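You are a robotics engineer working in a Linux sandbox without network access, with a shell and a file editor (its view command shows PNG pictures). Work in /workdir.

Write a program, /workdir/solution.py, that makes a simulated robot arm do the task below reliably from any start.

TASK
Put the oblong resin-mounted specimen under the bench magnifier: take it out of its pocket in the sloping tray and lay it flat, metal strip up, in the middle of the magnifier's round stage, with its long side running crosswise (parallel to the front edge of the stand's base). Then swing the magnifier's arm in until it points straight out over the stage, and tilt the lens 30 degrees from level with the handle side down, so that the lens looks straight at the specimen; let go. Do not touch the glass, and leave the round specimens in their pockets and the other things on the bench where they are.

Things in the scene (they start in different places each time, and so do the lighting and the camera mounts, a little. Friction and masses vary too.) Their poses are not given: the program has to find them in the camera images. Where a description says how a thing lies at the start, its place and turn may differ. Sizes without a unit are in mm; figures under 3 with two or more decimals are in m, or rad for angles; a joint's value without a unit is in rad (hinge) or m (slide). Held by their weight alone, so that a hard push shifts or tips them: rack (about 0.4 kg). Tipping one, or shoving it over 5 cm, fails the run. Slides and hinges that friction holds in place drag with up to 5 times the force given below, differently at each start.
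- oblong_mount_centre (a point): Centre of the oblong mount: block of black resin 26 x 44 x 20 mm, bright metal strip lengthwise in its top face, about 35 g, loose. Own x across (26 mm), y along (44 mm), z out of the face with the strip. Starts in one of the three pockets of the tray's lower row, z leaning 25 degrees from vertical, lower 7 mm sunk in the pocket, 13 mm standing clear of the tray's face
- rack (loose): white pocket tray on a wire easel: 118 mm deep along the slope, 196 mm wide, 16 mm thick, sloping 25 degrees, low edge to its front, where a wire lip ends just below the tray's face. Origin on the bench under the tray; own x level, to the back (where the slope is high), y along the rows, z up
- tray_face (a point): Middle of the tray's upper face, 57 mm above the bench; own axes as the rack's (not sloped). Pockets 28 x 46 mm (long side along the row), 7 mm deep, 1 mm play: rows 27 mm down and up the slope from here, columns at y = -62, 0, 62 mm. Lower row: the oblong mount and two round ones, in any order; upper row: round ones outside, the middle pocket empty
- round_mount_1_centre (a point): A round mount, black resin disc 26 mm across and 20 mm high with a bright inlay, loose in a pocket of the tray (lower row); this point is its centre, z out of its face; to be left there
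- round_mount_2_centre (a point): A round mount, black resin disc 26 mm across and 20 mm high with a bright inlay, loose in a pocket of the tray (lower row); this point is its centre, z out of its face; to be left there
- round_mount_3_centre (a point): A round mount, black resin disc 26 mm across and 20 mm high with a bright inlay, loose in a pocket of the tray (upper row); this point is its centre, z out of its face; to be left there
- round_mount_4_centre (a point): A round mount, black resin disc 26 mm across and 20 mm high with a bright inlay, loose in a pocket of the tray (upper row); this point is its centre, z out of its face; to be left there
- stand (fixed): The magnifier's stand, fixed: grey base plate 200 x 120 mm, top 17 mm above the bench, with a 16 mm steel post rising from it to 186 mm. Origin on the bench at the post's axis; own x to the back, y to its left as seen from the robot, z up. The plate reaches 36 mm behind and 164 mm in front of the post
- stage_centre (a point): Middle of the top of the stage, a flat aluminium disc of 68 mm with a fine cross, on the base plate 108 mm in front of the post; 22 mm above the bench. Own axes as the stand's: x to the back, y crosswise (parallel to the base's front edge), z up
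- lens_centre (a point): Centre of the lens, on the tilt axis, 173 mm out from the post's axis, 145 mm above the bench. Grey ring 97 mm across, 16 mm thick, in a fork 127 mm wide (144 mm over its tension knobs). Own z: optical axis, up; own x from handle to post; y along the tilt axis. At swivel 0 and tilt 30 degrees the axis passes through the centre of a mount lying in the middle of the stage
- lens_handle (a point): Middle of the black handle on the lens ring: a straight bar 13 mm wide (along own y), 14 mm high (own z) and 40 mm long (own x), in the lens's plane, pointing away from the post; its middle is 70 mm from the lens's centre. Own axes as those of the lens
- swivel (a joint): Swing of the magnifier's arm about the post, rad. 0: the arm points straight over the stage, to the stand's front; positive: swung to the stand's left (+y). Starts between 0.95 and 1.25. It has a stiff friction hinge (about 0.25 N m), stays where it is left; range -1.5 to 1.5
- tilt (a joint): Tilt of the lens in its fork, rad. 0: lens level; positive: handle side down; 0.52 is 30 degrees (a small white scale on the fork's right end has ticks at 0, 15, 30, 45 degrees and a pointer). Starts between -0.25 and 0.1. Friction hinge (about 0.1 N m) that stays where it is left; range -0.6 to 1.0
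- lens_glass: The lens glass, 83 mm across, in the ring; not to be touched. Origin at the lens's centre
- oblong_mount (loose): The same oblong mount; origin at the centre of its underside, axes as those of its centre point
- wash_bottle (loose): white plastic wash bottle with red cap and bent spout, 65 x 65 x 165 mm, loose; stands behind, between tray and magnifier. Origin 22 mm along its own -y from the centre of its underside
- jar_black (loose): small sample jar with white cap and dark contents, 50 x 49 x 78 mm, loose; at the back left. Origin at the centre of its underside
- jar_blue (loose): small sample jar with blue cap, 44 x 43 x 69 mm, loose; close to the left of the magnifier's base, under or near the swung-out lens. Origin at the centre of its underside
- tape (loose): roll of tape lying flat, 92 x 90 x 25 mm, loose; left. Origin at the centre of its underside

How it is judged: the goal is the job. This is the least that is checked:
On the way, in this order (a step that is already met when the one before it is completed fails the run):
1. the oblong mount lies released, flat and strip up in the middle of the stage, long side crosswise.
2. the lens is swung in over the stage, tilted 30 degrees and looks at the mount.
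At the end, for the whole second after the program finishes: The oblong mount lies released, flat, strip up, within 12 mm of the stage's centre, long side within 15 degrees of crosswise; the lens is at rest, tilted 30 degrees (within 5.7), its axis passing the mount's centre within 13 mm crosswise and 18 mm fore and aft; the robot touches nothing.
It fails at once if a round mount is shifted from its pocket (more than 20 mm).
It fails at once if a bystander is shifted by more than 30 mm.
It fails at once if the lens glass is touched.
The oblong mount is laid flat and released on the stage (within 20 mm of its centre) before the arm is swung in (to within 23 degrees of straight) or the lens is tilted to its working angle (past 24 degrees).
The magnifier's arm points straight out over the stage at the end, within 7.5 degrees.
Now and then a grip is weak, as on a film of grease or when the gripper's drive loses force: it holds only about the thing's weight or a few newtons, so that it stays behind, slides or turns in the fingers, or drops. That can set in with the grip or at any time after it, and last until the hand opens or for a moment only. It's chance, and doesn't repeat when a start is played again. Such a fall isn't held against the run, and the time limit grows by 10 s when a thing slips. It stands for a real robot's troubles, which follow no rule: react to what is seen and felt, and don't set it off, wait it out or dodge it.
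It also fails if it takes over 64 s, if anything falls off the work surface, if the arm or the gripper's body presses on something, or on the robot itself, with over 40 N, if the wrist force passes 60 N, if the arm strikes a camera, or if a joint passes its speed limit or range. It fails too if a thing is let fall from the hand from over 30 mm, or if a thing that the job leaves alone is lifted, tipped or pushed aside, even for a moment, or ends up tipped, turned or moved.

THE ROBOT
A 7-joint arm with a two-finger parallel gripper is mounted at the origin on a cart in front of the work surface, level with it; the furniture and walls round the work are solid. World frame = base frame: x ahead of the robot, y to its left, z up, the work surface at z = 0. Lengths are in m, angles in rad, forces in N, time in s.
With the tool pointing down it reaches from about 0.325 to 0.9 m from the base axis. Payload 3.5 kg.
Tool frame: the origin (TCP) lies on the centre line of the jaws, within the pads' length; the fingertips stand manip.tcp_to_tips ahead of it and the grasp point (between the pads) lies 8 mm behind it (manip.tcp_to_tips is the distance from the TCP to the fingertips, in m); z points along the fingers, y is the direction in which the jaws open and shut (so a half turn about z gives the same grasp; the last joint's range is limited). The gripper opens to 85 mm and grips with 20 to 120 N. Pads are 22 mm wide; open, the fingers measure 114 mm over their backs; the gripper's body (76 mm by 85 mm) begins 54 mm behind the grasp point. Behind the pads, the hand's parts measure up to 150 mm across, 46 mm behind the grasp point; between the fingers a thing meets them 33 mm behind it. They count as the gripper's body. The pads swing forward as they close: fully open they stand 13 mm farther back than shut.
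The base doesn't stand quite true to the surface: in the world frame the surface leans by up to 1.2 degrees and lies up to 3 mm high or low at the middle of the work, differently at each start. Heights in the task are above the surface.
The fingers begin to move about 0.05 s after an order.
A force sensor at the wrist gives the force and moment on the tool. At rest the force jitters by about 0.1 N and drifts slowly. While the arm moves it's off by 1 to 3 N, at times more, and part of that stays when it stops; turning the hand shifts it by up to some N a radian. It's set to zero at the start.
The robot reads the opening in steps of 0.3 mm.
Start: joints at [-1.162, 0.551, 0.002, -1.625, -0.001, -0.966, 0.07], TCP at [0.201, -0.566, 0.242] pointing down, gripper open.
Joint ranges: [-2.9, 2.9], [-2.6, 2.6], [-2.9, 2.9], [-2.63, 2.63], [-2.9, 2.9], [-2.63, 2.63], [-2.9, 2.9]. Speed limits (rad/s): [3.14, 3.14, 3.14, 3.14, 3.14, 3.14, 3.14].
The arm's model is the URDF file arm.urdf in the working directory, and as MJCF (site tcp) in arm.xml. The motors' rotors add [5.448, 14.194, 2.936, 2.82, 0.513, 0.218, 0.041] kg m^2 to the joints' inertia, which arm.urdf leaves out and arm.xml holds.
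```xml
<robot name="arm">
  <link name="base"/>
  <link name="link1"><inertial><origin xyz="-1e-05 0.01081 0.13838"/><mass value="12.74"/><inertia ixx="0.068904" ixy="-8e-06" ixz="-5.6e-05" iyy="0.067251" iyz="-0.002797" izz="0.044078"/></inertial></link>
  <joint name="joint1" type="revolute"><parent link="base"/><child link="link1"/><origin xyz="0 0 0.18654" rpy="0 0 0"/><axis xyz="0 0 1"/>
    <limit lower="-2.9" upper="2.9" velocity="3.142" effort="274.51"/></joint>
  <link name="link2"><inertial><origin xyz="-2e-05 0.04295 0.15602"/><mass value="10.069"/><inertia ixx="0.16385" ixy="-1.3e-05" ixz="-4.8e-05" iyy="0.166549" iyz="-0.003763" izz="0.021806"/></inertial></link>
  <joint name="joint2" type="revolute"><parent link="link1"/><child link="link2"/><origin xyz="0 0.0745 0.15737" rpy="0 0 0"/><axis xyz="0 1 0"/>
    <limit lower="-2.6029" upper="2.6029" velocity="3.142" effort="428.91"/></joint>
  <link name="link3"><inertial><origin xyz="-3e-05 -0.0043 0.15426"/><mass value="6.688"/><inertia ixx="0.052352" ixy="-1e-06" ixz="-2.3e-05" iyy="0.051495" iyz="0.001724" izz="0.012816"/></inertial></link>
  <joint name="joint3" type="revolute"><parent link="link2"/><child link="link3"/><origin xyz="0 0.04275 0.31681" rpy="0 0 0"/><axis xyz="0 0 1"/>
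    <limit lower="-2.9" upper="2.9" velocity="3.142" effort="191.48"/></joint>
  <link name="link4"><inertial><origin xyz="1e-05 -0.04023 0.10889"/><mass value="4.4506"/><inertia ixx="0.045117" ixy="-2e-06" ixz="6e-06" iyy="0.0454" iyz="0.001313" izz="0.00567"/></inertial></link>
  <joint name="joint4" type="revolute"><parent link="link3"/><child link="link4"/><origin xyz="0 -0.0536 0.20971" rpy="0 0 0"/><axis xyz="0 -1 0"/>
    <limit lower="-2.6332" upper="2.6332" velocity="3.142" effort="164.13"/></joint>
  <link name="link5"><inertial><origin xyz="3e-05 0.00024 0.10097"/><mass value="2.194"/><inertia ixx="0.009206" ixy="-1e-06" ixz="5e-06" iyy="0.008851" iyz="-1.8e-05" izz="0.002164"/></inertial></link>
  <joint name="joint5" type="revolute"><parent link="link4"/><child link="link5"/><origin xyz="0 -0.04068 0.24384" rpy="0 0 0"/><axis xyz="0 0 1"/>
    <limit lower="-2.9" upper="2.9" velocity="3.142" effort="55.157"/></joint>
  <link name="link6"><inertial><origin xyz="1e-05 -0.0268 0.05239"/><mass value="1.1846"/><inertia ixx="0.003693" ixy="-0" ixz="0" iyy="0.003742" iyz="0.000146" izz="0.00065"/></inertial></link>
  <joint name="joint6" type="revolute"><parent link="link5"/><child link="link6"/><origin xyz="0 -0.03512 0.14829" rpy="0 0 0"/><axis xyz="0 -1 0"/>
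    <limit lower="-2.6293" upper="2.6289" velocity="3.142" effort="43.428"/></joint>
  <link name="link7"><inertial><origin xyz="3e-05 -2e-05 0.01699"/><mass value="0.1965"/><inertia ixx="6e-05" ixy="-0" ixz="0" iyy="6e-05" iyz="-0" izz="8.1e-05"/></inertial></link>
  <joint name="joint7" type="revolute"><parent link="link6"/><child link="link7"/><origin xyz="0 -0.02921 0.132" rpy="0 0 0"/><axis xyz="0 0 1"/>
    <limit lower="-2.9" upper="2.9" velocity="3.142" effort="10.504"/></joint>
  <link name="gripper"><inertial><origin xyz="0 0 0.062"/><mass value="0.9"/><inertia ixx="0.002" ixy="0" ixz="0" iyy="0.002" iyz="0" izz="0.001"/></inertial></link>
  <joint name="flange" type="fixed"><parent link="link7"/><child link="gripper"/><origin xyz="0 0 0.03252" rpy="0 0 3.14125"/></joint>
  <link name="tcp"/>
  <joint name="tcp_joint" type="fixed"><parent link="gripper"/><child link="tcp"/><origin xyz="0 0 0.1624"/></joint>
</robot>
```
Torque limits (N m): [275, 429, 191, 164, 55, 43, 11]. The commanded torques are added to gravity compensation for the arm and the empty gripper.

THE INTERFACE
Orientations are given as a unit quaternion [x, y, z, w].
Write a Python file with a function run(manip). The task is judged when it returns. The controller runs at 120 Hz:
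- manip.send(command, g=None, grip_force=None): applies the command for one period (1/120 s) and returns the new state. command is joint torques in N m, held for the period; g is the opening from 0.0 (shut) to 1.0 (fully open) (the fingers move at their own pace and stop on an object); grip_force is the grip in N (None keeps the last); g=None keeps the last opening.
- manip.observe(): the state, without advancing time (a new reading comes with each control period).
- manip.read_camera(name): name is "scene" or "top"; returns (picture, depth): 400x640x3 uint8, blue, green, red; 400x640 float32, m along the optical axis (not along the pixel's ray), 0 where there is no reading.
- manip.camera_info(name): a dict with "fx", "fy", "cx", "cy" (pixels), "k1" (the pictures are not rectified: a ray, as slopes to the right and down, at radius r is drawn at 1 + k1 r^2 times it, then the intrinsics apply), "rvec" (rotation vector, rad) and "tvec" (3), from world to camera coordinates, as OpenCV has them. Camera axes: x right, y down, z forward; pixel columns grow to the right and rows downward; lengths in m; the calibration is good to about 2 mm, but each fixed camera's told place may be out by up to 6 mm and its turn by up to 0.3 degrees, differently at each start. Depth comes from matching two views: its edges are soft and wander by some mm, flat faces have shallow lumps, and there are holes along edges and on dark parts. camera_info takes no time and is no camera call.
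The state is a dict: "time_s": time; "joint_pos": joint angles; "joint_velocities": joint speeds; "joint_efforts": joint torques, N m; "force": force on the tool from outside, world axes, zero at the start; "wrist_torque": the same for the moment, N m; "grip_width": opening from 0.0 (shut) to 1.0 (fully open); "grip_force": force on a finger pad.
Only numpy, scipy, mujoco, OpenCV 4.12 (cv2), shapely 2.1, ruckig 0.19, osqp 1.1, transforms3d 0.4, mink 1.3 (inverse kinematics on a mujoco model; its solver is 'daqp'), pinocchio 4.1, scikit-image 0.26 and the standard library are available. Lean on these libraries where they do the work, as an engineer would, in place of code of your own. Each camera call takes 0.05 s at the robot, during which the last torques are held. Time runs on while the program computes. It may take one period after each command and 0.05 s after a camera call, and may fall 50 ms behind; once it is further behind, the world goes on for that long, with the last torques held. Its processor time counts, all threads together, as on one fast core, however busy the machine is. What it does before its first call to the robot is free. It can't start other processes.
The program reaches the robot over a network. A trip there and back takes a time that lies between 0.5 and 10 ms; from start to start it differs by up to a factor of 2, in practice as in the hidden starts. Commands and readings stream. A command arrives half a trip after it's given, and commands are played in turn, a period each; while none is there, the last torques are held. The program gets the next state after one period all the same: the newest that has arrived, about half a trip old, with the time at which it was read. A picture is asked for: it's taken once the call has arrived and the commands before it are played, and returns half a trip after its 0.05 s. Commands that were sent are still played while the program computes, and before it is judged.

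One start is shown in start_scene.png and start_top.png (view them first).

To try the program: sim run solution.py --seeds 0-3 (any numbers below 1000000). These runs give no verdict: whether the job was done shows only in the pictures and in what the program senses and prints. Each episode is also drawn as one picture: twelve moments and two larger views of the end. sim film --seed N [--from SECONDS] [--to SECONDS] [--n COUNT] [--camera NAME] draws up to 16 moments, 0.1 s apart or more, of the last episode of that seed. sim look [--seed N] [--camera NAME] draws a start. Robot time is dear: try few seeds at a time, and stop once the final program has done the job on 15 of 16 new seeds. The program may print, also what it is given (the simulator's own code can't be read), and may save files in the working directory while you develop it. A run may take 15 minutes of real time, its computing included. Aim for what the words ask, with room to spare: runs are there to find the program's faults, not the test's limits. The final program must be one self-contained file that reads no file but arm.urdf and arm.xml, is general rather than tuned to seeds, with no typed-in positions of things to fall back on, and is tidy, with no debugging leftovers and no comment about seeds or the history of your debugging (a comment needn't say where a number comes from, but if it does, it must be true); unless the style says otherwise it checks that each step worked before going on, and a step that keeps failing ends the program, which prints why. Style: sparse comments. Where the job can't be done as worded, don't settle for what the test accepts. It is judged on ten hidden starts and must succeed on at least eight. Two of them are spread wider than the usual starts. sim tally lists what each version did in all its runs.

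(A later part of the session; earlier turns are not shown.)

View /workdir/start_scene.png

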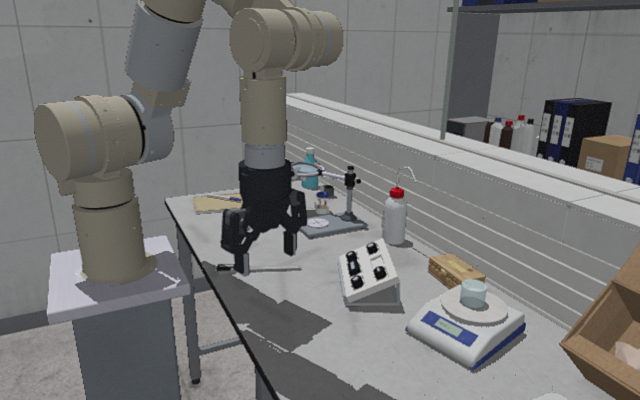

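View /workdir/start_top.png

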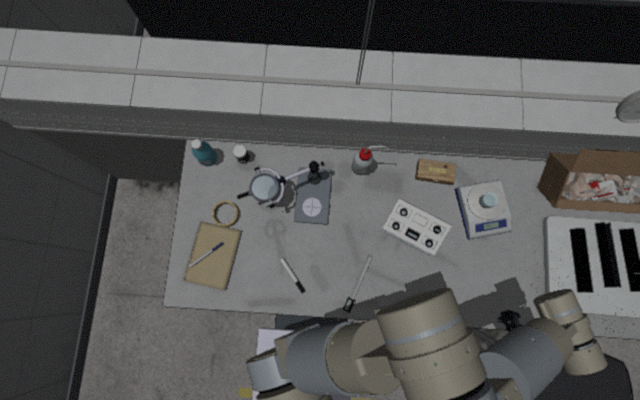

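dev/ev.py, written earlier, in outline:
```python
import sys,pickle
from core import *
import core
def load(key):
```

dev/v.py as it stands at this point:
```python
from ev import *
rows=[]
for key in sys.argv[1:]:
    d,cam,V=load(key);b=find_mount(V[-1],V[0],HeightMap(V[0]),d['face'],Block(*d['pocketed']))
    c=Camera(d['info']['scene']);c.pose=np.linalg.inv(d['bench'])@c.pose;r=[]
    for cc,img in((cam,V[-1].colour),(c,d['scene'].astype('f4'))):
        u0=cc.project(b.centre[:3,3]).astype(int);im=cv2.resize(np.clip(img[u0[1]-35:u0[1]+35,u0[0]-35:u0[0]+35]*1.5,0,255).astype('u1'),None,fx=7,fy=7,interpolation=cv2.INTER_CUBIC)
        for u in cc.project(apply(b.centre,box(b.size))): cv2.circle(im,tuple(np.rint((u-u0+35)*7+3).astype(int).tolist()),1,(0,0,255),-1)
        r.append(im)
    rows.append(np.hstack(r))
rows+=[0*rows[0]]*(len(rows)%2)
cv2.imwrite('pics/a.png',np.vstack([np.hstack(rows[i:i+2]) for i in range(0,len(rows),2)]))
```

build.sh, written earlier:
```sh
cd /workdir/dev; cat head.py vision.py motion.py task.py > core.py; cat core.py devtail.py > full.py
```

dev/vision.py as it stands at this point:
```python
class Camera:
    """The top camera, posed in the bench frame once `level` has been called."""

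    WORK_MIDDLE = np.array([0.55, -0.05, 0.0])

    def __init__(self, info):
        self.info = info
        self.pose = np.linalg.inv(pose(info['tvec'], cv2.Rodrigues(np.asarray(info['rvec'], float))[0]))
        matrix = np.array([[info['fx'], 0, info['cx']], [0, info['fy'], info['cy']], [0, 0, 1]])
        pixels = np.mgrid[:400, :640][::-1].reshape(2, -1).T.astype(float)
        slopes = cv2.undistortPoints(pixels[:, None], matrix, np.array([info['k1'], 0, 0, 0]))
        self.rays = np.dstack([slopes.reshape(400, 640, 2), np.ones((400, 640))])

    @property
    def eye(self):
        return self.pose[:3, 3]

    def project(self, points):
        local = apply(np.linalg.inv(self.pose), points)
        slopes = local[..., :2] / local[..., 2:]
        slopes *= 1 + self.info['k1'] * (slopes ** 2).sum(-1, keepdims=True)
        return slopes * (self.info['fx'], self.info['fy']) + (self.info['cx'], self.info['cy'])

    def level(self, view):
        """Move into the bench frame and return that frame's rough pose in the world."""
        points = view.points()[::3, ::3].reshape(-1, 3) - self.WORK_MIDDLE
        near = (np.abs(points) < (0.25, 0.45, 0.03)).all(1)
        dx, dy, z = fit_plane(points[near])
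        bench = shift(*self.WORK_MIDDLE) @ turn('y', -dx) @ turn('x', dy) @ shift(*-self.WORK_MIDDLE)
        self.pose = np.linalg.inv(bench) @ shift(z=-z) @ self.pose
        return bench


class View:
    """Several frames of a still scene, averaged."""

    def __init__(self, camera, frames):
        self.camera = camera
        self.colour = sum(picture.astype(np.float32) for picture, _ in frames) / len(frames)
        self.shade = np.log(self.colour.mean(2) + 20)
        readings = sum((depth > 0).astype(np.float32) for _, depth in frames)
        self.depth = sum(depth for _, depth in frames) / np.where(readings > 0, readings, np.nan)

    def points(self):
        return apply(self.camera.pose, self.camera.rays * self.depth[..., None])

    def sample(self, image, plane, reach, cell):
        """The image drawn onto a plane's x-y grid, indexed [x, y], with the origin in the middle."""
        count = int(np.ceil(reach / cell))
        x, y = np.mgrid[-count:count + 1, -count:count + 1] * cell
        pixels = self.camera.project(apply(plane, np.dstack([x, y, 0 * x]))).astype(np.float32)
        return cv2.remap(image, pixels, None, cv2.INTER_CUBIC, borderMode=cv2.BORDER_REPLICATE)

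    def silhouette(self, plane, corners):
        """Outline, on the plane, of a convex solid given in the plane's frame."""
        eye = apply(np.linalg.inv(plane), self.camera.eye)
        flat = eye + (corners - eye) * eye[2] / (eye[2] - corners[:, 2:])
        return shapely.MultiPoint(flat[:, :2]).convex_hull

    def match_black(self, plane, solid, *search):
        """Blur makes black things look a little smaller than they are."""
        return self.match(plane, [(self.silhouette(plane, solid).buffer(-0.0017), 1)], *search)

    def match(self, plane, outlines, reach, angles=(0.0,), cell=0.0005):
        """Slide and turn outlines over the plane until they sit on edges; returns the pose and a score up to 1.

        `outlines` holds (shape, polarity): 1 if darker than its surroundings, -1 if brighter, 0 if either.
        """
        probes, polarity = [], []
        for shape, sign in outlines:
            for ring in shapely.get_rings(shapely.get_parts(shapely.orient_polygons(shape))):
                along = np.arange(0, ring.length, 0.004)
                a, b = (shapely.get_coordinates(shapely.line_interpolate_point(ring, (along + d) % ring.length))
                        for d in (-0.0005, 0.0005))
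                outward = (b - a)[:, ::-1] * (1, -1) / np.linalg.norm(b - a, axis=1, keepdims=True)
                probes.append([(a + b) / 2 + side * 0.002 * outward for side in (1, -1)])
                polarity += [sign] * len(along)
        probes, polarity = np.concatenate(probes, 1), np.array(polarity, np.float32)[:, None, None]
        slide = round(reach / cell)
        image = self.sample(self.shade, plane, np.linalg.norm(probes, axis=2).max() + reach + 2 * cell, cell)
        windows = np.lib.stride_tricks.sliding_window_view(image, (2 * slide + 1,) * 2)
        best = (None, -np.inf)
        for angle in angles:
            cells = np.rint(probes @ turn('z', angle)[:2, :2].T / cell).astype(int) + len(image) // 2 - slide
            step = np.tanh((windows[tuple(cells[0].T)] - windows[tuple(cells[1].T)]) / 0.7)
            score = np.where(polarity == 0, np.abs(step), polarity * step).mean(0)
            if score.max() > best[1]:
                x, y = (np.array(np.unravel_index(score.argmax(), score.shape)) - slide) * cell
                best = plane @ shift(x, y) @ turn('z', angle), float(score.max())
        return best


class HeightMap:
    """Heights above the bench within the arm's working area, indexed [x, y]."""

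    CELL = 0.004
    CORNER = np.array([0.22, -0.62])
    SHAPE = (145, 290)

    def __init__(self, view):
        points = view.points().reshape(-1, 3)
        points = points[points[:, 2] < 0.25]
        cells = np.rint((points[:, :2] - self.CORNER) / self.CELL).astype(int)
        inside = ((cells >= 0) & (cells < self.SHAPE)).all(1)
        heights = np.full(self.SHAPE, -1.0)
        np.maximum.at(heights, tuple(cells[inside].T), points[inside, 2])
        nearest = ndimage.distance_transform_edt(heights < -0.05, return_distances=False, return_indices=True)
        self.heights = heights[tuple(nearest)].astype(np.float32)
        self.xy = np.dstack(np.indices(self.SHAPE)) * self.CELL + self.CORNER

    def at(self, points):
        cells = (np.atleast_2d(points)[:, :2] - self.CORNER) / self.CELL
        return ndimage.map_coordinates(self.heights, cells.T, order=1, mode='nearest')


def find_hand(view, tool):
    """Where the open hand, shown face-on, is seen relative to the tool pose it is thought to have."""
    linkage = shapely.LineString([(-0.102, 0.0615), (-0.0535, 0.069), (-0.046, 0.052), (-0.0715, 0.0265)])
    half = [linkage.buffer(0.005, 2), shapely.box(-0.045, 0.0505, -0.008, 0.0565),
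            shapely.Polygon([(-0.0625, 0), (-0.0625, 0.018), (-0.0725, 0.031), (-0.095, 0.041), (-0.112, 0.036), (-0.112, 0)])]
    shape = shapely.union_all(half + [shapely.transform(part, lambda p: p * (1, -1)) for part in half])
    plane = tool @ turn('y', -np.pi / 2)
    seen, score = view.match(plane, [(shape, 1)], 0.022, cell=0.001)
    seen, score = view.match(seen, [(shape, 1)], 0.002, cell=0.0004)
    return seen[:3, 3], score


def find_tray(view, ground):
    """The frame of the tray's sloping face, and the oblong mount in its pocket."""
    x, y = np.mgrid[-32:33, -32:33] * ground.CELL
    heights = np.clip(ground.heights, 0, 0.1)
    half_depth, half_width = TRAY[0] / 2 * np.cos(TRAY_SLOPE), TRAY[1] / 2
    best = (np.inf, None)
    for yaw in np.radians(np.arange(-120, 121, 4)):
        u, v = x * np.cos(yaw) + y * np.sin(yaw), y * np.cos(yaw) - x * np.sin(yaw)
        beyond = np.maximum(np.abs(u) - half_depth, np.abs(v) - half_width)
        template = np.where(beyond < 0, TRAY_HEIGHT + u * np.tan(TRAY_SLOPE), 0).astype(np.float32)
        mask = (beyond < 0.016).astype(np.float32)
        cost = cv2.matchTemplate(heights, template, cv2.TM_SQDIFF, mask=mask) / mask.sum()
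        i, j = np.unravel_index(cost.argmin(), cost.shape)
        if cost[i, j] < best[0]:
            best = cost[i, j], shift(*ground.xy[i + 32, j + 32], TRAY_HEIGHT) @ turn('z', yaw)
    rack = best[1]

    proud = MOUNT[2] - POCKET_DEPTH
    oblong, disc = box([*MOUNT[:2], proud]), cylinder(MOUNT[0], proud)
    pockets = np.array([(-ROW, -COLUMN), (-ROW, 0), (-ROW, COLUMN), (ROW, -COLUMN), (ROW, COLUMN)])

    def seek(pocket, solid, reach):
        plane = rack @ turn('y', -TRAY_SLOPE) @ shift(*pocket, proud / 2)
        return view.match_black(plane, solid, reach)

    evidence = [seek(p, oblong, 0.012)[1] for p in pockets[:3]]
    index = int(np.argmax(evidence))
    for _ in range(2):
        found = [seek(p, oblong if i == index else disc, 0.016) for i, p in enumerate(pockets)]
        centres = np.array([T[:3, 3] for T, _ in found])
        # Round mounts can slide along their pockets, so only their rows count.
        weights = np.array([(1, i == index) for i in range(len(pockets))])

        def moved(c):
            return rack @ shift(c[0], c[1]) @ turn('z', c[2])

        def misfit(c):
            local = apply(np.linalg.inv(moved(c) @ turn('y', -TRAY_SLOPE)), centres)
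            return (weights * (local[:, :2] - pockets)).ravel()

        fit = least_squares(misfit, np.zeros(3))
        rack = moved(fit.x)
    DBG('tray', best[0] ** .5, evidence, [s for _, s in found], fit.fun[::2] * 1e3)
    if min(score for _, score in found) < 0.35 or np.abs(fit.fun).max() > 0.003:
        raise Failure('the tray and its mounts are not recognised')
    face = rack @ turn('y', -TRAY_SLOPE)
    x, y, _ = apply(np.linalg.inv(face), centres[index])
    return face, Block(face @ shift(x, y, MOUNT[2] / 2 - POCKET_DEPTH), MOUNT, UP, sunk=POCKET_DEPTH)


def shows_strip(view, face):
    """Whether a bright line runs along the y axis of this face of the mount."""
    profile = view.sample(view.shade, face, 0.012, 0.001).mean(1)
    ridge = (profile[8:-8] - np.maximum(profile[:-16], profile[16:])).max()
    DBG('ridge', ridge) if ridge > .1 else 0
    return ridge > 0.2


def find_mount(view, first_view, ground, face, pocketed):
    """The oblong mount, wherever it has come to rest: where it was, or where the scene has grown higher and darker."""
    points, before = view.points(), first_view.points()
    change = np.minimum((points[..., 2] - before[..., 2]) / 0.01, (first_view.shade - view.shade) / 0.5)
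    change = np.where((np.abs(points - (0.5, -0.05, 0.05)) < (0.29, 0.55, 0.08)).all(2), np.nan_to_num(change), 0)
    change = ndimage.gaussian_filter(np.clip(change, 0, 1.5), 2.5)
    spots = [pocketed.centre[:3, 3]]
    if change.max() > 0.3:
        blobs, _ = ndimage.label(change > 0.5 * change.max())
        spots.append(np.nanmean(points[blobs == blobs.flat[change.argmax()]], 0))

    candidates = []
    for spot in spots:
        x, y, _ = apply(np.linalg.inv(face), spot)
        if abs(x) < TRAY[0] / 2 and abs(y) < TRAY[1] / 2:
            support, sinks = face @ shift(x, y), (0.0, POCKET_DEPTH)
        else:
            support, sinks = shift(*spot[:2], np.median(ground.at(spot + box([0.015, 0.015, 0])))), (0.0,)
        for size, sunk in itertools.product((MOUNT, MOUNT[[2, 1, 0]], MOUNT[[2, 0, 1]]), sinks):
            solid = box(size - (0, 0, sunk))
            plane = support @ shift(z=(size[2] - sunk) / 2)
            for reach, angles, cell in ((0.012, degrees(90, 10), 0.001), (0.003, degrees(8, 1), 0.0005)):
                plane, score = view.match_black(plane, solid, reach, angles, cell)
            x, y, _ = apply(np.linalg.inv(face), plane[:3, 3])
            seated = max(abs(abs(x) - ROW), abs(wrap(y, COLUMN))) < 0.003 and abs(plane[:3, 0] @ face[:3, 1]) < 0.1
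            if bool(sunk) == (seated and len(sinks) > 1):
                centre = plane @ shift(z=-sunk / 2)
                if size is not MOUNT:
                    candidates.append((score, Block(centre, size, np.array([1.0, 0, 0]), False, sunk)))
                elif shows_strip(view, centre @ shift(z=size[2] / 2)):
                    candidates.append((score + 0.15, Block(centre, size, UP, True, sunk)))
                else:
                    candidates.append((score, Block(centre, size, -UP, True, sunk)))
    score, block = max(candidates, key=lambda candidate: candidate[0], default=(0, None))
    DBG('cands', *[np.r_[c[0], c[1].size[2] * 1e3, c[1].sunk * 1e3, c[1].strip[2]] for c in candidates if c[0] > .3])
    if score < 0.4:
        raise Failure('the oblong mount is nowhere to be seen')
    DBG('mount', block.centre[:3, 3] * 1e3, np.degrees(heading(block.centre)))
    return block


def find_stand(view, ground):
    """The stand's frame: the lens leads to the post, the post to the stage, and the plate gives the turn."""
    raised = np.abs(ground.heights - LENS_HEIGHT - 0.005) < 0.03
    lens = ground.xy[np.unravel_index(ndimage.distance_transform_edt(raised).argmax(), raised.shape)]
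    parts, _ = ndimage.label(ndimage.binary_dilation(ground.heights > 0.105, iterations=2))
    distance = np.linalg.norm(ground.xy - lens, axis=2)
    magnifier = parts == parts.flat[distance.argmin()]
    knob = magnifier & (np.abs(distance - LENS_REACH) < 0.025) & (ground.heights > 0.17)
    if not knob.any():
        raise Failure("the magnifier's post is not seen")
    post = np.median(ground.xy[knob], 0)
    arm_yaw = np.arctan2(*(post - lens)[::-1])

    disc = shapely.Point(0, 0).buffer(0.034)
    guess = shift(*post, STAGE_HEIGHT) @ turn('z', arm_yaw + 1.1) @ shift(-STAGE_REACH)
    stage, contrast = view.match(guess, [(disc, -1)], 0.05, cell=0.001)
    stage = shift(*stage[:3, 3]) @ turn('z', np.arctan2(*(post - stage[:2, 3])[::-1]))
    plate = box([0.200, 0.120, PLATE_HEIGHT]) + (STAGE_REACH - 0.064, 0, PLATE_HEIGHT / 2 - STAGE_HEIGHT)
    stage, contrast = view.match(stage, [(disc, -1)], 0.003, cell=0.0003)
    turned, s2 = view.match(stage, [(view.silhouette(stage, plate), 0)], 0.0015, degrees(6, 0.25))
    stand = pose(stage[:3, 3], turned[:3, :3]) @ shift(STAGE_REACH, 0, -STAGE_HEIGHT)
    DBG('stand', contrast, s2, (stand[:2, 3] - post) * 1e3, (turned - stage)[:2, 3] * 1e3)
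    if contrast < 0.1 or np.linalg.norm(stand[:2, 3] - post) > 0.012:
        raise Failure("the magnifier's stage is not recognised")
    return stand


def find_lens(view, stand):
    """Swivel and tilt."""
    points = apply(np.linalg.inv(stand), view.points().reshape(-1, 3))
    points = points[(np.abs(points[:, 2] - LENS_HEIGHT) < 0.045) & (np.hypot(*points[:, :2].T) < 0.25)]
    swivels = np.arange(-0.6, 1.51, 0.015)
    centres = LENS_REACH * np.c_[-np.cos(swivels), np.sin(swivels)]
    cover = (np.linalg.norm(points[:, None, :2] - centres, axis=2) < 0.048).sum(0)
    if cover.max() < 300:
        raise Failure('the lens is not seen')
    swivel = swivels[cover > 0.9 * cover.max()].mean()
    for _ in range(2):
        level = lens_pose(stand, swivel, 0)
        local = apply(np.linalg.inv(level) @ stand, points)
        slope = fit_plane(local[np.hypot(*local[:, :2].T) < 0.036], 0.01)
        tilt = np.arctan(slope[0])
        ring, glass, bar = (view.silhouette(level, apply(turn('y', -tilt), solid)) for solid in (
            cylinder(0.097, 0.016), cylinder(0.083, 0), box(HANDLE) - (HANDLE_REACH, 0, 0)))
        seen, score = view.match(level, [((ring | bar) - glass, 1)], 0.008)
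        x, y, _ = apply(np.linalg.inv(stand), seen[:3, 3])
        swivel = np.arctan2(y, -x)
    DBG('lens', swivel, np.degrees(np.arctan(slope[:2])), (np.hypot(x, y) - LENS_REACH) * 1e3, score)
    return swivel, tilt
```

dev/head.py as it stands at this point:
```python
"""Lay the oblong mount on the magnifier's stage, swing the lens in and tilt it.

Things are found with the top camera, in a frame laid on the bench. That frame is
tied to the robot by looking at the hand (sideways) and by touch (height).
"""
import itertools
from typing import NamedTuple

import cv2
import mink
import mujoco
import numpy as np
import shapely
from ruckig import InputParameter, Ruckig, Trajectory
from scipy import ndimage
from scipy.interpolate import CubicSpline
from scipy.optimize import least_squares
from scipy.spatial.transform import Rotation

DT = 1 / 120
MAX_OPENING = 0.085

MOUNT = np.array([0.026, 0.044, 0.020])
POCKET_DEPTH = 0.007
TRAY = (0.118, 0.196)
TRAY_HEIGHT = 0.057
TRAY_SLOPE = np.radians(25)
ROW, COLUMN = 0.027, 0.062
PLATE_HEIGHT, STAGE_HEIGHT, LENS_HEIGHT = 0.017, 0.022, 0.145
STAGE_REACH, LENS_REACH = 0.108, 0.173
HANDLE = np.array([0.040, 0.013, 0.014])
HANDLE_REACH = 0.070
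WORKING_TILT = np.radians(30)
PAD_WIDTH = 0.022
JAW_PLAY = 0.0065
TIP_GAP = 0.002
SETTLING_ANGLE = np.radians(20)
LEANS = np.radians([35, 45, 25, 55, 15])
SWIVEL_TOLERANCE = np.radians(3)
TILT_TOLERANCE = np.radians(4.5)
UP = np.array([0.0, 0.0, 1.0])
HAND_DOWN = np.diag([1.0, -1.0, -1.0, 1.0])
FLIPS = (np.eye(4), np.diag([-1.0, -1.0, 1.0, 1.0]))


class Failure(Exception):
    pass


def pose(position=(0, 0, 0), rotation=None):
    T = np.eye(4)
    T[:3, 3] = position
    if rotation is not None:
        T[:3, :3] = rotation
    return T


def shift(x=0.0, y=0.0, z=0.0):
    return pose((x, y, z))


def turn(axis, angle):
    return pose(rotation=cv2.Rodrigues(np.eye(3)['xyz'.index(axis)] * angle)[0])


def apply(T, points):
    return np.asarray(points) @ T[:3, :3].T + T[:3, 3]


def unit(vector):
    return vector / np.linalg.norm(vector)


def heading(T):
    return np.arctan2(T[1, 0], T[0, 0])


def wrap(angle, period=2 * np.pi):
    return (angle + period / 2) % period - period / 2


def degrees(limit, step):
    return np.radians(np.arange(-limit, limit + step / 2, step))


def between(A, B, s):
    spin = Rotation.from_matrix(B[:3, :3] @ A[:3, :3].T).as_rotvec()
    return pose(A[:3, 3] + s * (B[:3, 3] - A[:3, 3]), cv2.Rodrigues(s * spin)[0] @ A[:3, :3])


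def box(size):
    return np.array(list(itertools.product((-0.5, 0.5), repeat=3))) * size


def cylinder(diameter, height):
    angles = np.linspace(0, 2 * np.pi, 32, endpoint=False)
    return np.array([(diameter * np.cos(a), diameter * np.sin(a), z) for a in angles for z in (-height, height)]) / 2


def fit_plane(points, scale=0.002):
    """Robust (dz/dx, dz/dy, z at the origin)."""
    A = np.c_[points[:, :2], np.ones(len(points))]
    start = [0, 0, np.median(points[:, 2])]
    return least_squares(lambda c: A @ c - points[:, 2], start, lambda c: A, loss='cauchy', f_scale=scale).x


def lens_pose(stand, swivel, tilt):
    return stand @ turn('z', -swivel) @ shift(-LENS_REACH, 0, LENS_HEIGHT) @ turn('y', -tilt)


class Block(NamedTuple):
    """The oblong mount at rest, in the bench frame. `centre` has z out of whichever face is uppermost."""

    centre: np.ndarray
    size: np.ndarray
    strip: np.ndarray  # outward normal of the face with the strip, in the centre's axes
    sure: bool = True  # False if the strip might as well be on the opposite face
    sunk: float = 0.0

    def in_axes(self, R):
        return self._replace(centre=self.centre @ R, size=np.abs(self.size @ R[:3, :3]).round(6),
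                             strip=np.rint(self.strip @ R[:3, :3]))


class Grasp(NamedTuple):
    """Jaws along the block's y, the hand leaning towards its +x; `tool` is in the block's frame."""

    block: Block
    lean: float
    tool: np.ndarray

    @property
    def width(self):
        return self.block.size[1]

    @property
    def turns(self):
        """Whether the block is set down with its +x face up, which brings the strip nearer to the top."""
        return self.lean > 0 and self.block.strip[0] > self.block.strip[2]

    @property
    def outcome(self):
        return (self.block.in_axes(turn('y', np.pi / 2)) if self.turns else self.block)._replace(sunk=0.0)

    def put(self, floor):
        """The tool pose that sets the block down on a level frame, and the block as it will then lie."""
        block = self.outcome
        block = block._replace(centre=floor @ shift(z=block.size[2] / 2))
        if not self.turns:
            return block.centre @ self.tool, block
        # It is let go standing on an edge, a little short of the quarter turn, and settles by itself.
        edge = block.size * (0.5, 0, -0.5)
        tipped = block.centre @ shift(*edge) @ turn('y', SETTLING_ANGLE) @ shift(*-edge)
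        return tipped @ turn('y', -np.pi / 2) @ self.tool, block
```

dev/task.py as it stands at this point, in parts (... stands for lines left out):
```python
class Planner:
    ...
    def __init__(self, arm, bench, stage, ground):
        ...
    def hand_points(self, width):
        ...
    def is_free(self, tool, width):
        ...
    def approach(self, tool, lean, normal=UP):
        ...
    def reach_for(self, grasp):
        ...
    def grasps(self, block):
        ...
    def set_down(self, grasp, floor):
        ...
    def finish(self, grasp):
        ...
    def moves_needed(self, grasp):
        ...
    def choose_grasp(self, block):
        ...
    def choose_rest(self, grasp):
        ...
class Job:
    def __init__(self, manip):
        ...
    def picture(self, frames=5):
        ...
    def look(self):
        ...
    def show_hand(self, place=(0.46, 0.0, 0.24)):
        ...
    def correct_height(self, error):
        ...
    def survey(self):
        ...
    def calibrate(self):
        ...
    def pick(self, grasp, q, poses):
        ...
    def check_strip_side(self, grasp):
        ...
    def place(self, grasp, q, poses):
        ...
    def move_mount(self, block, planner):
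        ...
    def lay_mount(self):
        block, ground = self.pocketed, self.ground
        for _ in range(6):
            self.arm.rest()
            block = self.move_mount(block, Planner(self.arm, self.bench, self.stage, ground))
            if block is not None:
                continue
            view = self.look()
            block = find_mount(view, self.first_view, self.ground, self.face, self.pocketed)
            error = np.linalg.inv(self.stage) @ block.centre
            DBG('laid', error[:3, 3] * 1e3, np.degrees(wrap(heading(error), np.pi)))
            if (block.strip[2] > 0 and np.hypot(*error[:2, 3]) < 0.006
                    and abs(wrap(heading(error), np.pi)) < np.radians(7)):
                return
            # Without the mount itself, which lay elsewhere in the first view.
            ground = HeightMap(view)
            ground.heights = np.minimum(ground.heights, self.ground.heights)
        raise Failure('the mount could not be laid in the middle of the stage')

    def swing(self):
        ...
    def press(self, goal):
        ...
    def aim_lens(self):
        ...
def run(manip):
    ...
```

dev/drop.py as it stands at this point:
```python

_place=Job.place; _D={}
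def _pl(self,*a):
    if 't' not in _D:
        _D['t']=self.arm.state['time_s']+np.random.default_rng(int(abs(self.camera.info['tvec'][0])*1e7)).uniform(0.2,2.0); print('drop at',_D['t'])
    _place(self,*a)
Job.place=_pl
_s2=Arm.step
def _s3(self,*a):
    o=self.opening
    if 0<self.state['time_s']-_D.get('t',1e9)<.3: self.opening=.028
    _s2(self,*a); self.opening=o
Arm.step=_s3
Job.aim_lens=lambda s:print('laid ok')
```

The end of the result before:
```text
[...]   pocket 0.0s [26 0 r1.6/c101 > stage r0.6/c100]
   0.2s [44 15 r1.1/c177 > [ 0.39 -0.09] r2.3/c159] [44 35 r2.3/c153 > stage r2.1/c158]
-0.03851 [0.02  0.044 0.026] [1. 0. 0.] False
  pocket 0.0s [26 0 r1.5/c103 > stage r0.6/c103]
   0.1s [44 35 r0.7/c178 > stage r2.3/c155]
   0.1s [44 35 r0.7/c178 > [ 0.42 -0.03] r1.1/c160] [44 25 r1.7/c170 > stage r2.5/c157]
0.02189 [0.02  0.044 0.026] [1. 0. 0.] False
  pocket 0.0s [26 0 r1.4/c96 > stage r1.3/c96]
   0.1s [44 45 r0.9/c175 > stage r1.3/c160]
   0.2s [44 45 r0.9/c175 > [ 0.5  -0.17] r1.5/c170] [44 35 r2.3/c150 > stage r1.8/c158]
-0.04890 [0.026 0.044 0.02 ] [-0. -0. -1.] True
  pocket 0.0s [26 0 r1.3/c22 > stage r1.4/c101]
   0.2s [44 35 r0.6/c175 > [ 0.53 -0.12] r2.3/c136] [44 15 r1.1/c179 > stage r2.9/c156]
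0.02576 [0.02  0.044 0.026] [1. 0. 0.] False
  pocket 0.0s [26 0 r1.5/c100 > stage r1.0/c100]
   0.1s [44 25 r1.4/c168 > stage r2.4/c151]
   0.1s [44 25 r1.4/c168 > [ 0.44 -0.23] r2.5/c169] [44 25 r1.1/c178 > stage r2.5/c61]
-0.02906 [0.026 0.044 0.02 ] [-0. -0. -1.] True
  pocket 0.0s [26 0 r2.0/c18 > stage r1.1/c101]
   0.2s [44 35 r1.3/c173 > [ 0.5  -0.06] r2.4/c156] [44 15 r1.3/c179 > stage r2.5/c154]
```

```bash
cd /workdir; sim run dev/fulldrop.py --seeds 8-11 | grep -vE " (tray 0|stand|lens|hand) "
```

```text
seed 8: ran (35.76 s, 0.46 s of it while the program computed)
  peaks (forces smoothed over 0.04 s; joint_speed as a share of its limit): {'wrist_N': 7.07, 'joint_speed': 0.47}
  printed:
    1.5 tray 0.019999999552965164 [0.82, 0.31, 0.29] [0.82, 0.75, 0.74, 0.76, 0.61] [0.27, -0.1, 0.02, -0.22, 0.03]
    4.3 grasp [44.0, 26.0, 20.0] [0.0, 0.0, 1.0] 0.0 [-0.72, 0.5, 0.11, -2.1, 0.1, -0.12, 1.31]
    9.1 tray touch -0.2
    10.3 grip 25.8 5.03 [-0.12, -0.44, -0.84]
    11.9 grip 24.52 46.59 [0.1, -0.26, -0.6]
    13.3 to True [592.53, -76.03, 32.0] 97.56 [-0.09, 0.67, 0.06, -1.73, -0.05, -0.75, 1.43]
    drop at 14.06054434136952
    14.9 release 0.0 [593.2, -74.09, 135.27]
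    17.9 cands [0.6, 20.0, 0.0, -1.0] [0.72, 26.0, 0.0, 0.0] [0.56, 44.0, 0.0, 0.0]
    17.9 mount [530.23, -176.25, 12.96] -86.0
    17.9 laid [-74.94, -91.15, -9.04] 86.44
    18.4 grasp [20.0, 44.0, 26.0] [1.0, 0.0, 0.0] 35.0 [-0.8, 0.69, 0.43, -1.6, 0.28, -1.22, 0.95]
    22.5 grip 43.0 45.6 [0.64, -0.43, -1.18]
    25.6 strip side [1.0, 0.0, 0.0]
    26.0 to True [592.53, -76.03, 32.0] 7.56 [-0.44, 0.41, 0.4, -2.25, 0.19, 0.07, -0.44]
    30.9 place touch -0.29 42.68 46.0
    30.9 release 42.68 [595.79, -73.32, 37.66]
    34.0 ridge 0.8399999737739563
    34.0 cands [0.87, 20.0, 0.0, 1.0] [0.67, 26.0, 0.0, 0.0] [0.37, 44.0, 0.0, 0.0]
    34.0 mount [596.02, -76.28, 28.72] 7.0
    34.0 laid [3.43, -0.71, 6.72] -0.56
    laid ok
    key 0.02189
seed 9: ran (36.44 s, 0.46 s of it while the program computed)
  peaks (forces smoothed over 0.04 s; joint_speed as a share of its limit): {'wrist_N': 7.5, 'joint_speed': 0.47}
  printed:
    1.5 tray 0.019999999552965164 [0.3, 0.31, 0.78] [0.76, 0.74, 0.78, 0.76, 0.64] [-0.03, 0.1, 0.22, -0.02, -0.28]
    4.3 grasp [44.0, 26.0, 20.0] [0.0, 0.0, 1.0] 0.0 [-0.61, 0.42, 0.19, -2.26, 0.16, -0.05, 1.18]
    9.2 tray touch -0.4
    10.4 grip 24.52 45.87 [-0.02, -0.17, -0.98]
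    11.8 to True [622.94, -21.44, 32.0] 94.1 [-0.01, 0.7, 0.06, -1.67, -0.07, -0.78, 1.59]
    drop at 12.31807917311987
    13.4 release 0.0 [617.01, -23.72, 135.36]
    16.4 cands [0.56, 20.0, 0.0, -1.0] [0.63, 26.0, 0.0, 0.0] [0.44, 44.0, 0.0, 0.0]
    16.4 mount [511.65, -106.89, 12.48] -13.0
    16.4 laid [-117.12, -77.27, -9.52] -17.1
    16.9 grasp [20.0, 44.0, 26.0] [1.0, 0.0, 0.0] 15.0 [-0.2, 0.62, 0.09, -1.69, -0.04, -1.11, 0.13]
    21.3 grip 43.0 46.68 [0.21, 0.07, -1.3]
    24.6 ridge 0.14000000059604645
    24.6 strip side [1.0, 0.0, 0.0]
    24.9 to True [622.94, -21.44, 32.0] 4.1 [-0.2, 0.56, 0.27, -2.45, 0.07, 0.8, -0.2]
    31.2 place touch -1.41 43.0 46.73
    31.2 release 43.0 [618.87, -23.21, 34.89]
    34.7 ridge 0.7799999713897705
    34.7 cands [0.86, 20.0, 0.0, 1.0] [0.54, 26.0, 0.0, 0.0] [0.53, 44.0, 0.0, 0.0]
    34.7 mount [625.49, -21.43, 30.63] 3.0
    34.7 laid [2.54, -0.17, 8.63] -1.1
    laid ok
    key -0.04890
seed 10: ran (65.13 s, 0.57 s of it while the program computed)
  peaks (forces smoothed over 0.04 s; joint_speed as a share of its limit): {'wrist_N': 6.72, 'joint_speed': 0.47}
  printed:
    1.5 tray 0.019999999552965164 [0.79, 0.31, 0.33] [0.79, 0.73, 0.71, 0.74, 0.68] [0.53, -0.1, 0.27, -0.47, -0.23]
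    4.3 grasp [44.0, 26.0, 20.0] [0.0, 0.0, 1.0] 0.0 [-0.99, 0.56, 0.33, -1.9, 0.21, -0.37, 0.77]
    8.3 tray touch 2.45
    9.6 grip 24.52 46.2 [-0.12, -0.12, -0.65]
    10.9 to True [516.27, -115.33, 32.0] 86.74 [-0.17, 0.6, 0.03, -1.9, -0.02, -0.66, 1.49]
    drop at 11.942798947554678
    12.3 release 28.03 [517.16, -117.64, 135.24]
    15.0 cands [0.42, 20.0, 0.0, -1.0] [0.38, 26.0, 0.0, 0.0]
    15.0 mount [586.4, -110.25, 27.51] -15.0
    15.0 laid [69.73, 9.06, 5.51] -11.74
    15.5 grasp [26.0, 44.0, 20.0] [0.0, 0.0, -1.0] 45.0 [0.12, 0.58, -0.21, -2.29, 0.13, 0.47, 0.12]
    20.3 grip 42.36 49.81 [0.17, 0.04, -0.45]
    22.0 to False [444.0, -228.0, 13.0] -165.0 [-0.22, 0.69, -0.07, -1.67, -0.18, -1.18, -0.44]
    26.3 place touch 0.32 42.36 50.12
    26.3 release 42.36 [443.07, -230.05, 25.54]
    29.3 cands [0.45, 20.0, 0.0, -1.0] [0.56, 26.0, 0.0, 0.0] [0.48, 44.0, 0.0, 0.0]
    29.3 mount [443.64, -225.16, 13.72] 14.0
    29.3 laid [-66.28, -113.78, -8.28] 17.26
    29.8 grasp [20.0, 44.0, 26.0] [1.0, 0.0, 0.0] 25.0 [-0.22, 0.69, -0.06, -1.67, -0.18, -1.19, -0.42]
    34.1 grip 42.68 45.72 [0.48, 0.28, -1.16]
    37.5 ridge 0.8199999928474426
    37.5 strip side [-1.0, 0.0, 0.0]
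    37.9 to False [444.0, -228.0, 13.0] -165.0 [-0.99, 0.33, 0.48, -2.23, 0.48, -0.38, 1.9]
    42.3 place touch 1.02 42.68 46.43
    42.3 release 42.68 [443.28, -229.88, 19.35]
    45.9 cands [0.48, 20.0, 0.0, -1.0] [0.58, 26.0, 0.0, 0.0] [0.49, 44.0, 0.0, 0.0]
    45.9 mount [444.6, -225.59, 13.58] 13.0
    45.9 laid [-65.29, -114.15, -8.42] 16.26
    46.3 grasp [20.0, 44.0, 26.0] [1.0, 0.0, 0.0] 25.0 [-0.23, 0.7, -0.05, -1.66, -0.18, -1.19, -0.41]
    50.6 grip 42.68 45.8 [0.6, 0.16, -1.09]
    54.0 strip side [1.0, 0.0, 0.0]
    54.3 to True [516.27, -115.33, 32.0] -3.26 [-0.56, 0.39, 0.46, -2.58, 0.12, 0.56, -0.26]
    60.0 place touch -0.08 42.68 45.91
    60.0 release 42.68 [519.59, -117.25, 40.58]
    63.4 ridge 0.6800000071525574
    63.4 cands [0.8, 20.0, 0.0, 1.0] [0.59, 26.0, 0.0, 0.0] [0.51, 44.0, 0.0, 0.0]
    63.4 mount [520.29, -113.35, 33.23] -5.0
    63.4 laid [3.9, 2.21, 11.23] -1.74
    laid ok
    key 0.02576
seed 11: ran (75.05 s, 0.47 s of it while the program computed)
  peaks (forces smoothed over 0.04 s; joint_speed as a share of its limit): {'wrist_N': 5.96, 'joint_speed': 0.47}
  printed:
    1.5 tray 0.019999999552965164 [0.17, 0.28, 0.76] [0.73, 0.74, 0.78, 0.75, 0.61] [-0.15, -0.4, 0.35, 0.35, -0.15]
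    4.2 grasp [44.0, 26.0, 20.0] [0.0, 0.0, 1.0] 0.0 [0.17, 0.7, -0.45, -2.05, -0.15, -0.11, -0.68]
    9.6 tray touch -2.55
    10.8 grip 24.52 46.67 [-0.29, 0.27, -0.78]
    12.2 to True [593.18, 43.5, 32.0] 84.49 [0.12, 0.67, 0.05, -1.73, -0.06, -0.73, -1.28]
    drop at 13.684996278277174
    16.3 release 0.0 [599.06, 45.97, 34.95]
    19.7 cands [0.6, 20.0, 0.0, -1.0] [0.6, 26.0, 0.0, 0.0] [0.36, 44.0, 0.0, 0.0]
    19.7 mount [656.41, 49.73, 26.33] -1.0
    19.7 laid [62.33, 12.27, 4.33] 4.51
    20.1 grasp [26.0, 44.0, 20.0] [0.0, 0.0, -1.0] 35.0 [0.39, 0.63, -0.25, -2.01, -0.01, 0.08, 0.25]
    25.1 grip 43.63 3.04 [0.28, -0.05, -0.24]
    26.7 grip 42.68 47.51 [-0.23, -0.03, -0.62]
    28.4 to False [500.0, -60.0, 13.0] -165.0 [0.02, 0.79, 0.05, -1.49, -0.16, -1.46, -0.13]
    33.1 release 43.63 [504.59, -58.03, 11.88]
    36.3 cands [0.53, 20.0, 0.0, -1.0] [0.68, 26.0, 0.0, 0.0] [0.52, 44.0, 0.0, 0.0]
    36.3 mount [499.46, -58.94, 11.39] 14.0
    36.3 laid [-83.46, -110.95, -10.61] 19.51
    36.7 grasp [20.0, 44.0, 26.0] [1.0, 0.0, 0.0] 15.0 [-0.0, 0.61, 0.02, -1.74, -0.09, -1.05, -0.17]
    41.2 grip 43.0 46.65 [0.2, 0.22, -1.21]
    44.6 ridge 1.25
    44.6 strip side [-1.0, 0.0, 0.0]
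    44.9 to False [500.0, -60.0, 13.0] -165.0 [-0.16, 0.38, 0.09, -2.14, 0.12, -0.38, 2.69]
    50.3 place touch -1.42 43.0 47.31
    50.3 release 43.0 [505.04, -57.94, 11.97]
    54.3 cands [0.56, 20.0, 0.0, -1.0] [0.71, 26.0, 0.0, 0.0] [0.55, 44.0, 0.0, 0.0]
    54.3 mount [497.73, -59.47, 11.79] 16.0
    54.3 laid [-85.13, -111.65, -10.21] 21.51
    54.8 grasp [20.0, 44.0, 26.0] [1.0, 0.0, 0.0] 15.0 [0.01, 0.6, 0.01, -1.74, -0.09, -1.05, -0.2]
    59.3 grip 43.0 46.55 [0.24, 0.22, -1.1]
    62.7 strip side [1.0, 0.0, 0.0]
    63.0 to True [593.18, 43.5, 32.0] -5.51 [0.58, 0.77, -0.35, -2.32, 0.28, 0.81, 0.25]
    69.3 place touch -0.8 43.0 46.56
    69.3 release 43.0 [600.94, 45.75, 33.75]
    73.3 ridge 0.6600000262260437
    73.3 cands [0.88, 20.0, 0.0, 1.0] [0.71, 26.0, 0.0, 0.0] [0.59, 44.0, 0.0, 0.0]
    73.3 mount [595.05, 45.09, 30.74] -6.0
    73.3 laid [1.7, 1.76, 8.74] -0.49
    laid ok
    key -0.02906
seed 8 drawn, picture: /workdir/pics/film_27_8.png
seed 9 drawn, picture: /workdir/pics/film_27_9.png
seed 10 drawn, picture: /workdir/pics/film_27_10.png
seed 11 drawn, picture: /workdir/pics/film_27_11.png
4 run
```

```bash
cd /workdir; sed -i 's/^    _place(self,\*a)/    return _place(self,*a)/' dev/drop.py; python - <<'E'
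s=open('dev/vision.py').read()
s=s.replace("def find_mount(view, first_view, ground, face, pocketed):","def find_mount(view, first_view, ground, face, pocketed, stage):")
s=s.replace("support, sinks = shift(*spot[:2], np.median(ground.at(spot + box([0.015, 0.015, 0])))), (0.0,)","support, sinks = shift(*spot[:2], floor_height(spot, ground, stage)), (0.0,)")
s=s.replace('''def shows_strip(''','''def floor_height(spot, ground, stage):
    x, y, _ = apply(np.linalg.inv(stage), spot)
    if np.hypot(x, y) < 0.034:
        return STAGE_HEIGHT
    if abs(x - PLATE_OFFSET) < PLATE[0] / 2 and abs(y) < PLATE[1] / 2:
        return PLATE[2]
    height = np.median(ground.at(spot + box([0.015, 0.015, 0])))
    return height if height > 0.006 else 0.0


def shows_strip(''').replace("ridge > 0.2","ridge > 0.3")
s=s.replace("plate = box([0.200, 0.120, PLATE_HEIGHT]) + (STAGE_REACH - 0.064, 0, PLATE_HEIGHT / 2 - STAGE_HEIGHT)","plate = box(PLATE) + (PLATE_OFFSET, 0, PLATE[2] / 2 - STAGE_HEIGHT)")
s=s.replace("np.hypot(x, y) < 0.034","np.hypot(x, y) < STAGE_RADIUS").replace("buffer(0.034)","buffer(STAGE_RADIUS)")
open('dev/vision.py','w').write(s)
s=open('dev/head.py').read()
s=s.replace("PLATE_HEIGHT, STAGE_HEIGHT, LENS_HEIGHT = 0.017, 0.022, 0.145","PLATE = (0.200, 0.120, 0.017)\nPLATE_OFFSET = 0.044  # of the plate's middle behind the stage's\nSTAGE_RADIUS, STAGE_HEIGHT, LENS_HEIGHT = 0.034, 0.022, 0.145")
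open('dev/head.py','w').write(s)
s=open('dev/task.py').read()
s=s.replace("self.face, self.pocketed)\n            error","self.face, self.pocketed, self.stage)\n            error")
open('dev/task.py','w').write(s)
E
sh dev/build.sh; cat > dev/v.py <<'E'
from ev import *
import glob
for f in sorted(glob.glob('data/r*.pkl')):
    d,cam,V=load(f[6:-4]);g0=HeightMap(V[0]);face,pk=find_tray(V[0],g0);st=d['stand']@shift(-.108,0,.022)
    for v in V[2:]:
        if np.nanmean(abs(v.shade-V[0].shade))>.08: continue
        out=[];core.DBG=lambda *a:out.append(a) if a[0]=='cands' else 0
        try:b=find_mount(v,V[0],g0,face,pk,st)
        except Failure: print(f,'none');continue
        rise=np.nan_to_num(v.points()[...,2]-V[0].points()[...,2]).astype('f4')
        r=v.sample(rise,b.centre@shift(z=b.size[2]/2),.012,.001)[8:17].mean()
        print(f[5:],b.size[2],b.strip[2],'rise %.1f'%(r*1e3),[c[:2].round(2).tolist() for c in out[0][1:]],(np.linalg.inv(st)@b.centre)[:3,3].round(4)*1e3)
E
python dev/v.py
```

```text
r-0.00448.pkl 0.02 1.0 rise 20.2 [[0.86, 20.0], [0.66, 26.0], [0.56, 44.0]] [ 1.  -0.1 10. ]
r-0.00448.pkl 0.026 0.0 rise 67.3 [[0.33, 20.0], [0.47, 26.0], [0.45, 44.0]] [-118.9   14.6   -9. ]
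r-0.00448.pkl 0.044 0.0 rise 78.2 [[0.34, 20.0], [0.46, 26.0], [0.47, 44.0]] [-120.8   11.3    0. ]
r-0.00731.pkl 0.02 1.0 rise 18.9 [[0.81, 20.0], [0.59, 26.0], [0.46, 44.0]] [ 0.9  0.2 10. ]
r-0.00731.pkl 0.044 0.0 rise 58.7 [[0.3, 20.0], [0.39, 26.0], [0.46, 44.0]] [-125.2    5.     0. ]
r-0.00744.pkl 0.02 1.0 rise 19.0 [[0.91, 20.0], [0.71, 26.0], [0.63, 44.0]] [ 0.8 -2.7 10. ]
data/r-0.00744.pkl none
r-0.01486.pkl 0.02 1.0 rise 20.2 [[0.81, 20.0], [0.52, 26.0], [0.5, 44.0]] [-0.8 -0.4 10. ]
r-0.01486.pkl 0.044 0.0 rise 65.6 [[0.41, 26.0], [0.43, 44.0]] [-127.3   -1.9    0. ]
r-0.01681.pkl 0.02 1.0 rise 20.3 [[0.9, 20.0], [0.56, 26.0], [0.61, 44.0]] [ 0.1  0.6 10. ]
r-0.01681.pkl 0.044 0.0 rise 79.1 [[0.33, 26.0], [0.42, 44.0]] [-121.9    5.9    0. ]
r-0.02906.pkl 0.02 -1.0 rise 19.1 [[0.61, 20.0], [0.6, 26.0], [0.35, 44.0]] [62.3 12.3  5. ]
r-0.02906.pkl 0.026 0.0 rise 24.1 [[0.53, 20.0], [0.68, 26.0], [0.52, 44.0]] [ -83.9 -111.1   -9. ]
r-0.02906.pkl 0.026 0.0 rise 24.2 [[0.56, 20.0], [0.71, 26.0], [0.55, 44.0]] [ -85.1 -111.6   -9. ]
r-0.02906.pkl 0.02 1.0 rise 20.8 [[0.88, 20.0], [0.71, 26.0], [0.4, 44.0]] [ 1.2  1.3 10. ]
r-0.03851.pkl 0.02 1.0 rise -1.9 [[0.97, 20.0], [0.56, 26.0], [0.56, 44.0]] [-137.9 -409.    27.1]
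r-0.03851.pkl 0.026 0.0 rise 24.4 [[0.58, 20.0], [0.73, 26.0], [0.54, 44.0]] [-160.  -329.2   -9. ]
r-0.04890.pkl 0.026 0.0 rise 23.3 [[0.56, 20.0], [0.63, 26.0], [0.44, 44.0]] [-117.   -77.4   -9. ]
r-0.04890.pkl 0.02 1.0 rise 19.4 [[0.86, 20.0], [0.54, 26.0], [0.53, 44.0]] [ 2.  -0.1 10. ]
r-0.06418.pkl 0.02 -1.0 rise 24.0 [[0.59, 20.0], [0.42, 26.0], [0.44, 44.0]] [ -88.3 -244.7  -12. ]
r0.01029.pkl 0.02 1.0 rise 21.2 [[0.88, 20.0], [0.7, 26.0], [0.6, 44.0]] [ 1.  -0.8 10. ]
r0.01029.pkl 0.044 0.0 rise 93.0 [[0.35, 20.0], [0.35, 26.0], [0.47, 44.0]] [-122.8    5.6    0. ]
r0.02189.pkl 0.026 0.0 rise 25.5 [[0.6, 20.0], [0.72, 26.0], [0.57, 44.0]] [-74.9 -91.2  -9. ]
r0.02189.pkl 0.02 1.0 rise 20.9 [[0.87, 20.0], [0.67, 26.0], [0.37, 44.0]] [ 2.4 -0.3 10. ]
r0.02576.pkl 0.02 -1.0 rise 19.5 [[0.42, 20.0], [0.38, 26.0]] [69.7  9.1  5. ]
r0.02576.pkl 0.026 0.0 rise 25.3 [[0.46, 20.0], [0.56, 26.0], [0.48, 44.0]] [ -66.1 -114.    -9. ]
r0.02576.pkl 0.026 0.0 rise 24.5 [[0.48, 20.0], [0.58, 26.0], [0.48, 44.0]] [ -65.3 -114.1   -9. ]
r0.02576.pkl 0.02 1.0 rise 18.8 [[0.8, 20.0], [0.59, 26.0], [0.52, 44.0]] [ 4.4  1.7 10. ]
```

```bash
cd /workdir; python - <<'E'
s=open('dev/vision.py').read()
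s=s.replace("    rack = best[1]\n","    rack = rack0 = best[1]\n").replace("    DBG('tray', best[0] ** .5,","    DBG('tray', (np.linalg.inv(rack)@rack0)[:2,3]*1e3, np.degrees(heading(np.linalg.inv(rack)@rack0)), best[0] ** .5*1e3,")
open('dev/vision.py','w').write(s)
E
sh dev/build.sh; cat > dev/v.py <<'E'
from ev import *
import glob
core.DBG=lambda *a:print(*[x if isinstance(x,str) else np.round(x,2) for x in a])
for f in sorted(glob.glob('data/r*.pkl')):
    d,cam,V=load(f[6:-4]);g0=HeightMap(V[0]);face,pk=find_tray(V[0],g0)
    if '06418' in f or '02906' in f: cv2.imwrite('pics/%s.png'%('a' if '06418' in f else 'b'),cv2.applyColorMap(np.clip(g0.heights[::-1,::-1]*1500,0,255).astype('u1'),cv2.COLORMAP_TURBO).repeat(4,0).repeat(4,1))
E
python dev/v.py
```

View /workdir/pics/a.png

```text
tray [11.35  1.  ] 0.76 17.76 [0.82 0.34 0.33] [0.82 0.77 0.78 0.78 0.71] [ 0.25  0.   -0.25 -0.25  0.25]
tray [9.28 2.34] -0.26 17.59 [0.38 0.37 0.77] [0.78 0.75 0.78 0.75 0.64] [ 0.02 -0.1   0.28  0.03 -0.22]
tray [11.94 -0.75] -2.56 16.25 [0.33 0.35 0.61] [0.81 0.82 0.8  0.79 0.73] [ 0.27 -0.1   0.02 -0.22  0.03]
tray [11.41 -2.76] 1.14 17.68 [0.34 0.78 0.34] [0.75 0.79 0.77 0.78 0.63] [-0.05  0.2  -0.05 -0.05 -0.05]
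tray [10.8  -1.31] -1.27 18.23 [0.8  0.29 0.31] [0.81 0.74 0.75 0.77 0.65] [-0. -0. -0. -0. -0.]
tray [14.35  0.23] 2.53 18.53 [0.17 0.28 0.76] [0.73 0.74 0.78 0.75 0.61] [-0.15 -0.4   0.35  0.35 -0.15]
tray [13.94  0.74] -1.91 18.4 [0.81 0.32 0.2 ] [0.82 0.8  0.78 0.79 0.7 ] [ 0.35 -0.4   0.35 -0.15 -0.15]
tray [11.61 -5.83] 0.26 17.03 [0.3  0.31 0.78] [0.76 0.74 0.78 0.76 0.64] [-0.03  0.1   0.22 -0.02 -0.28]
tray [15.93 -2.25] 1.02 17.44 [0.15 0.33 0.23] [0.61 0.61 0.58 0.59 0.53] [-0.1  0.4 -0.1 -0.1 -0.1]
tray [10.84 -1.68] 1.27 17.95 [0.33 0.8  0.33] [0.79 0.8  0.78 0.79 0.72] [-0.1  0.4 -0.1 -0.1 -0.1]
tray [13.2  -3.28] -1.15 18.69 [0.82 0.31 0.29] [0.82 0.75 0.74 0.76 0.61] [ 0.27 -0.1   0.02 -0.22  0.03]
tray [10.73 -4.53] -1.66 18.59 [0.79 0.31 0.33] [0.79 0.73 0.71 0.74 0.68] [ 0.53 -0.1   0.27 -0.47 -0.23]
```

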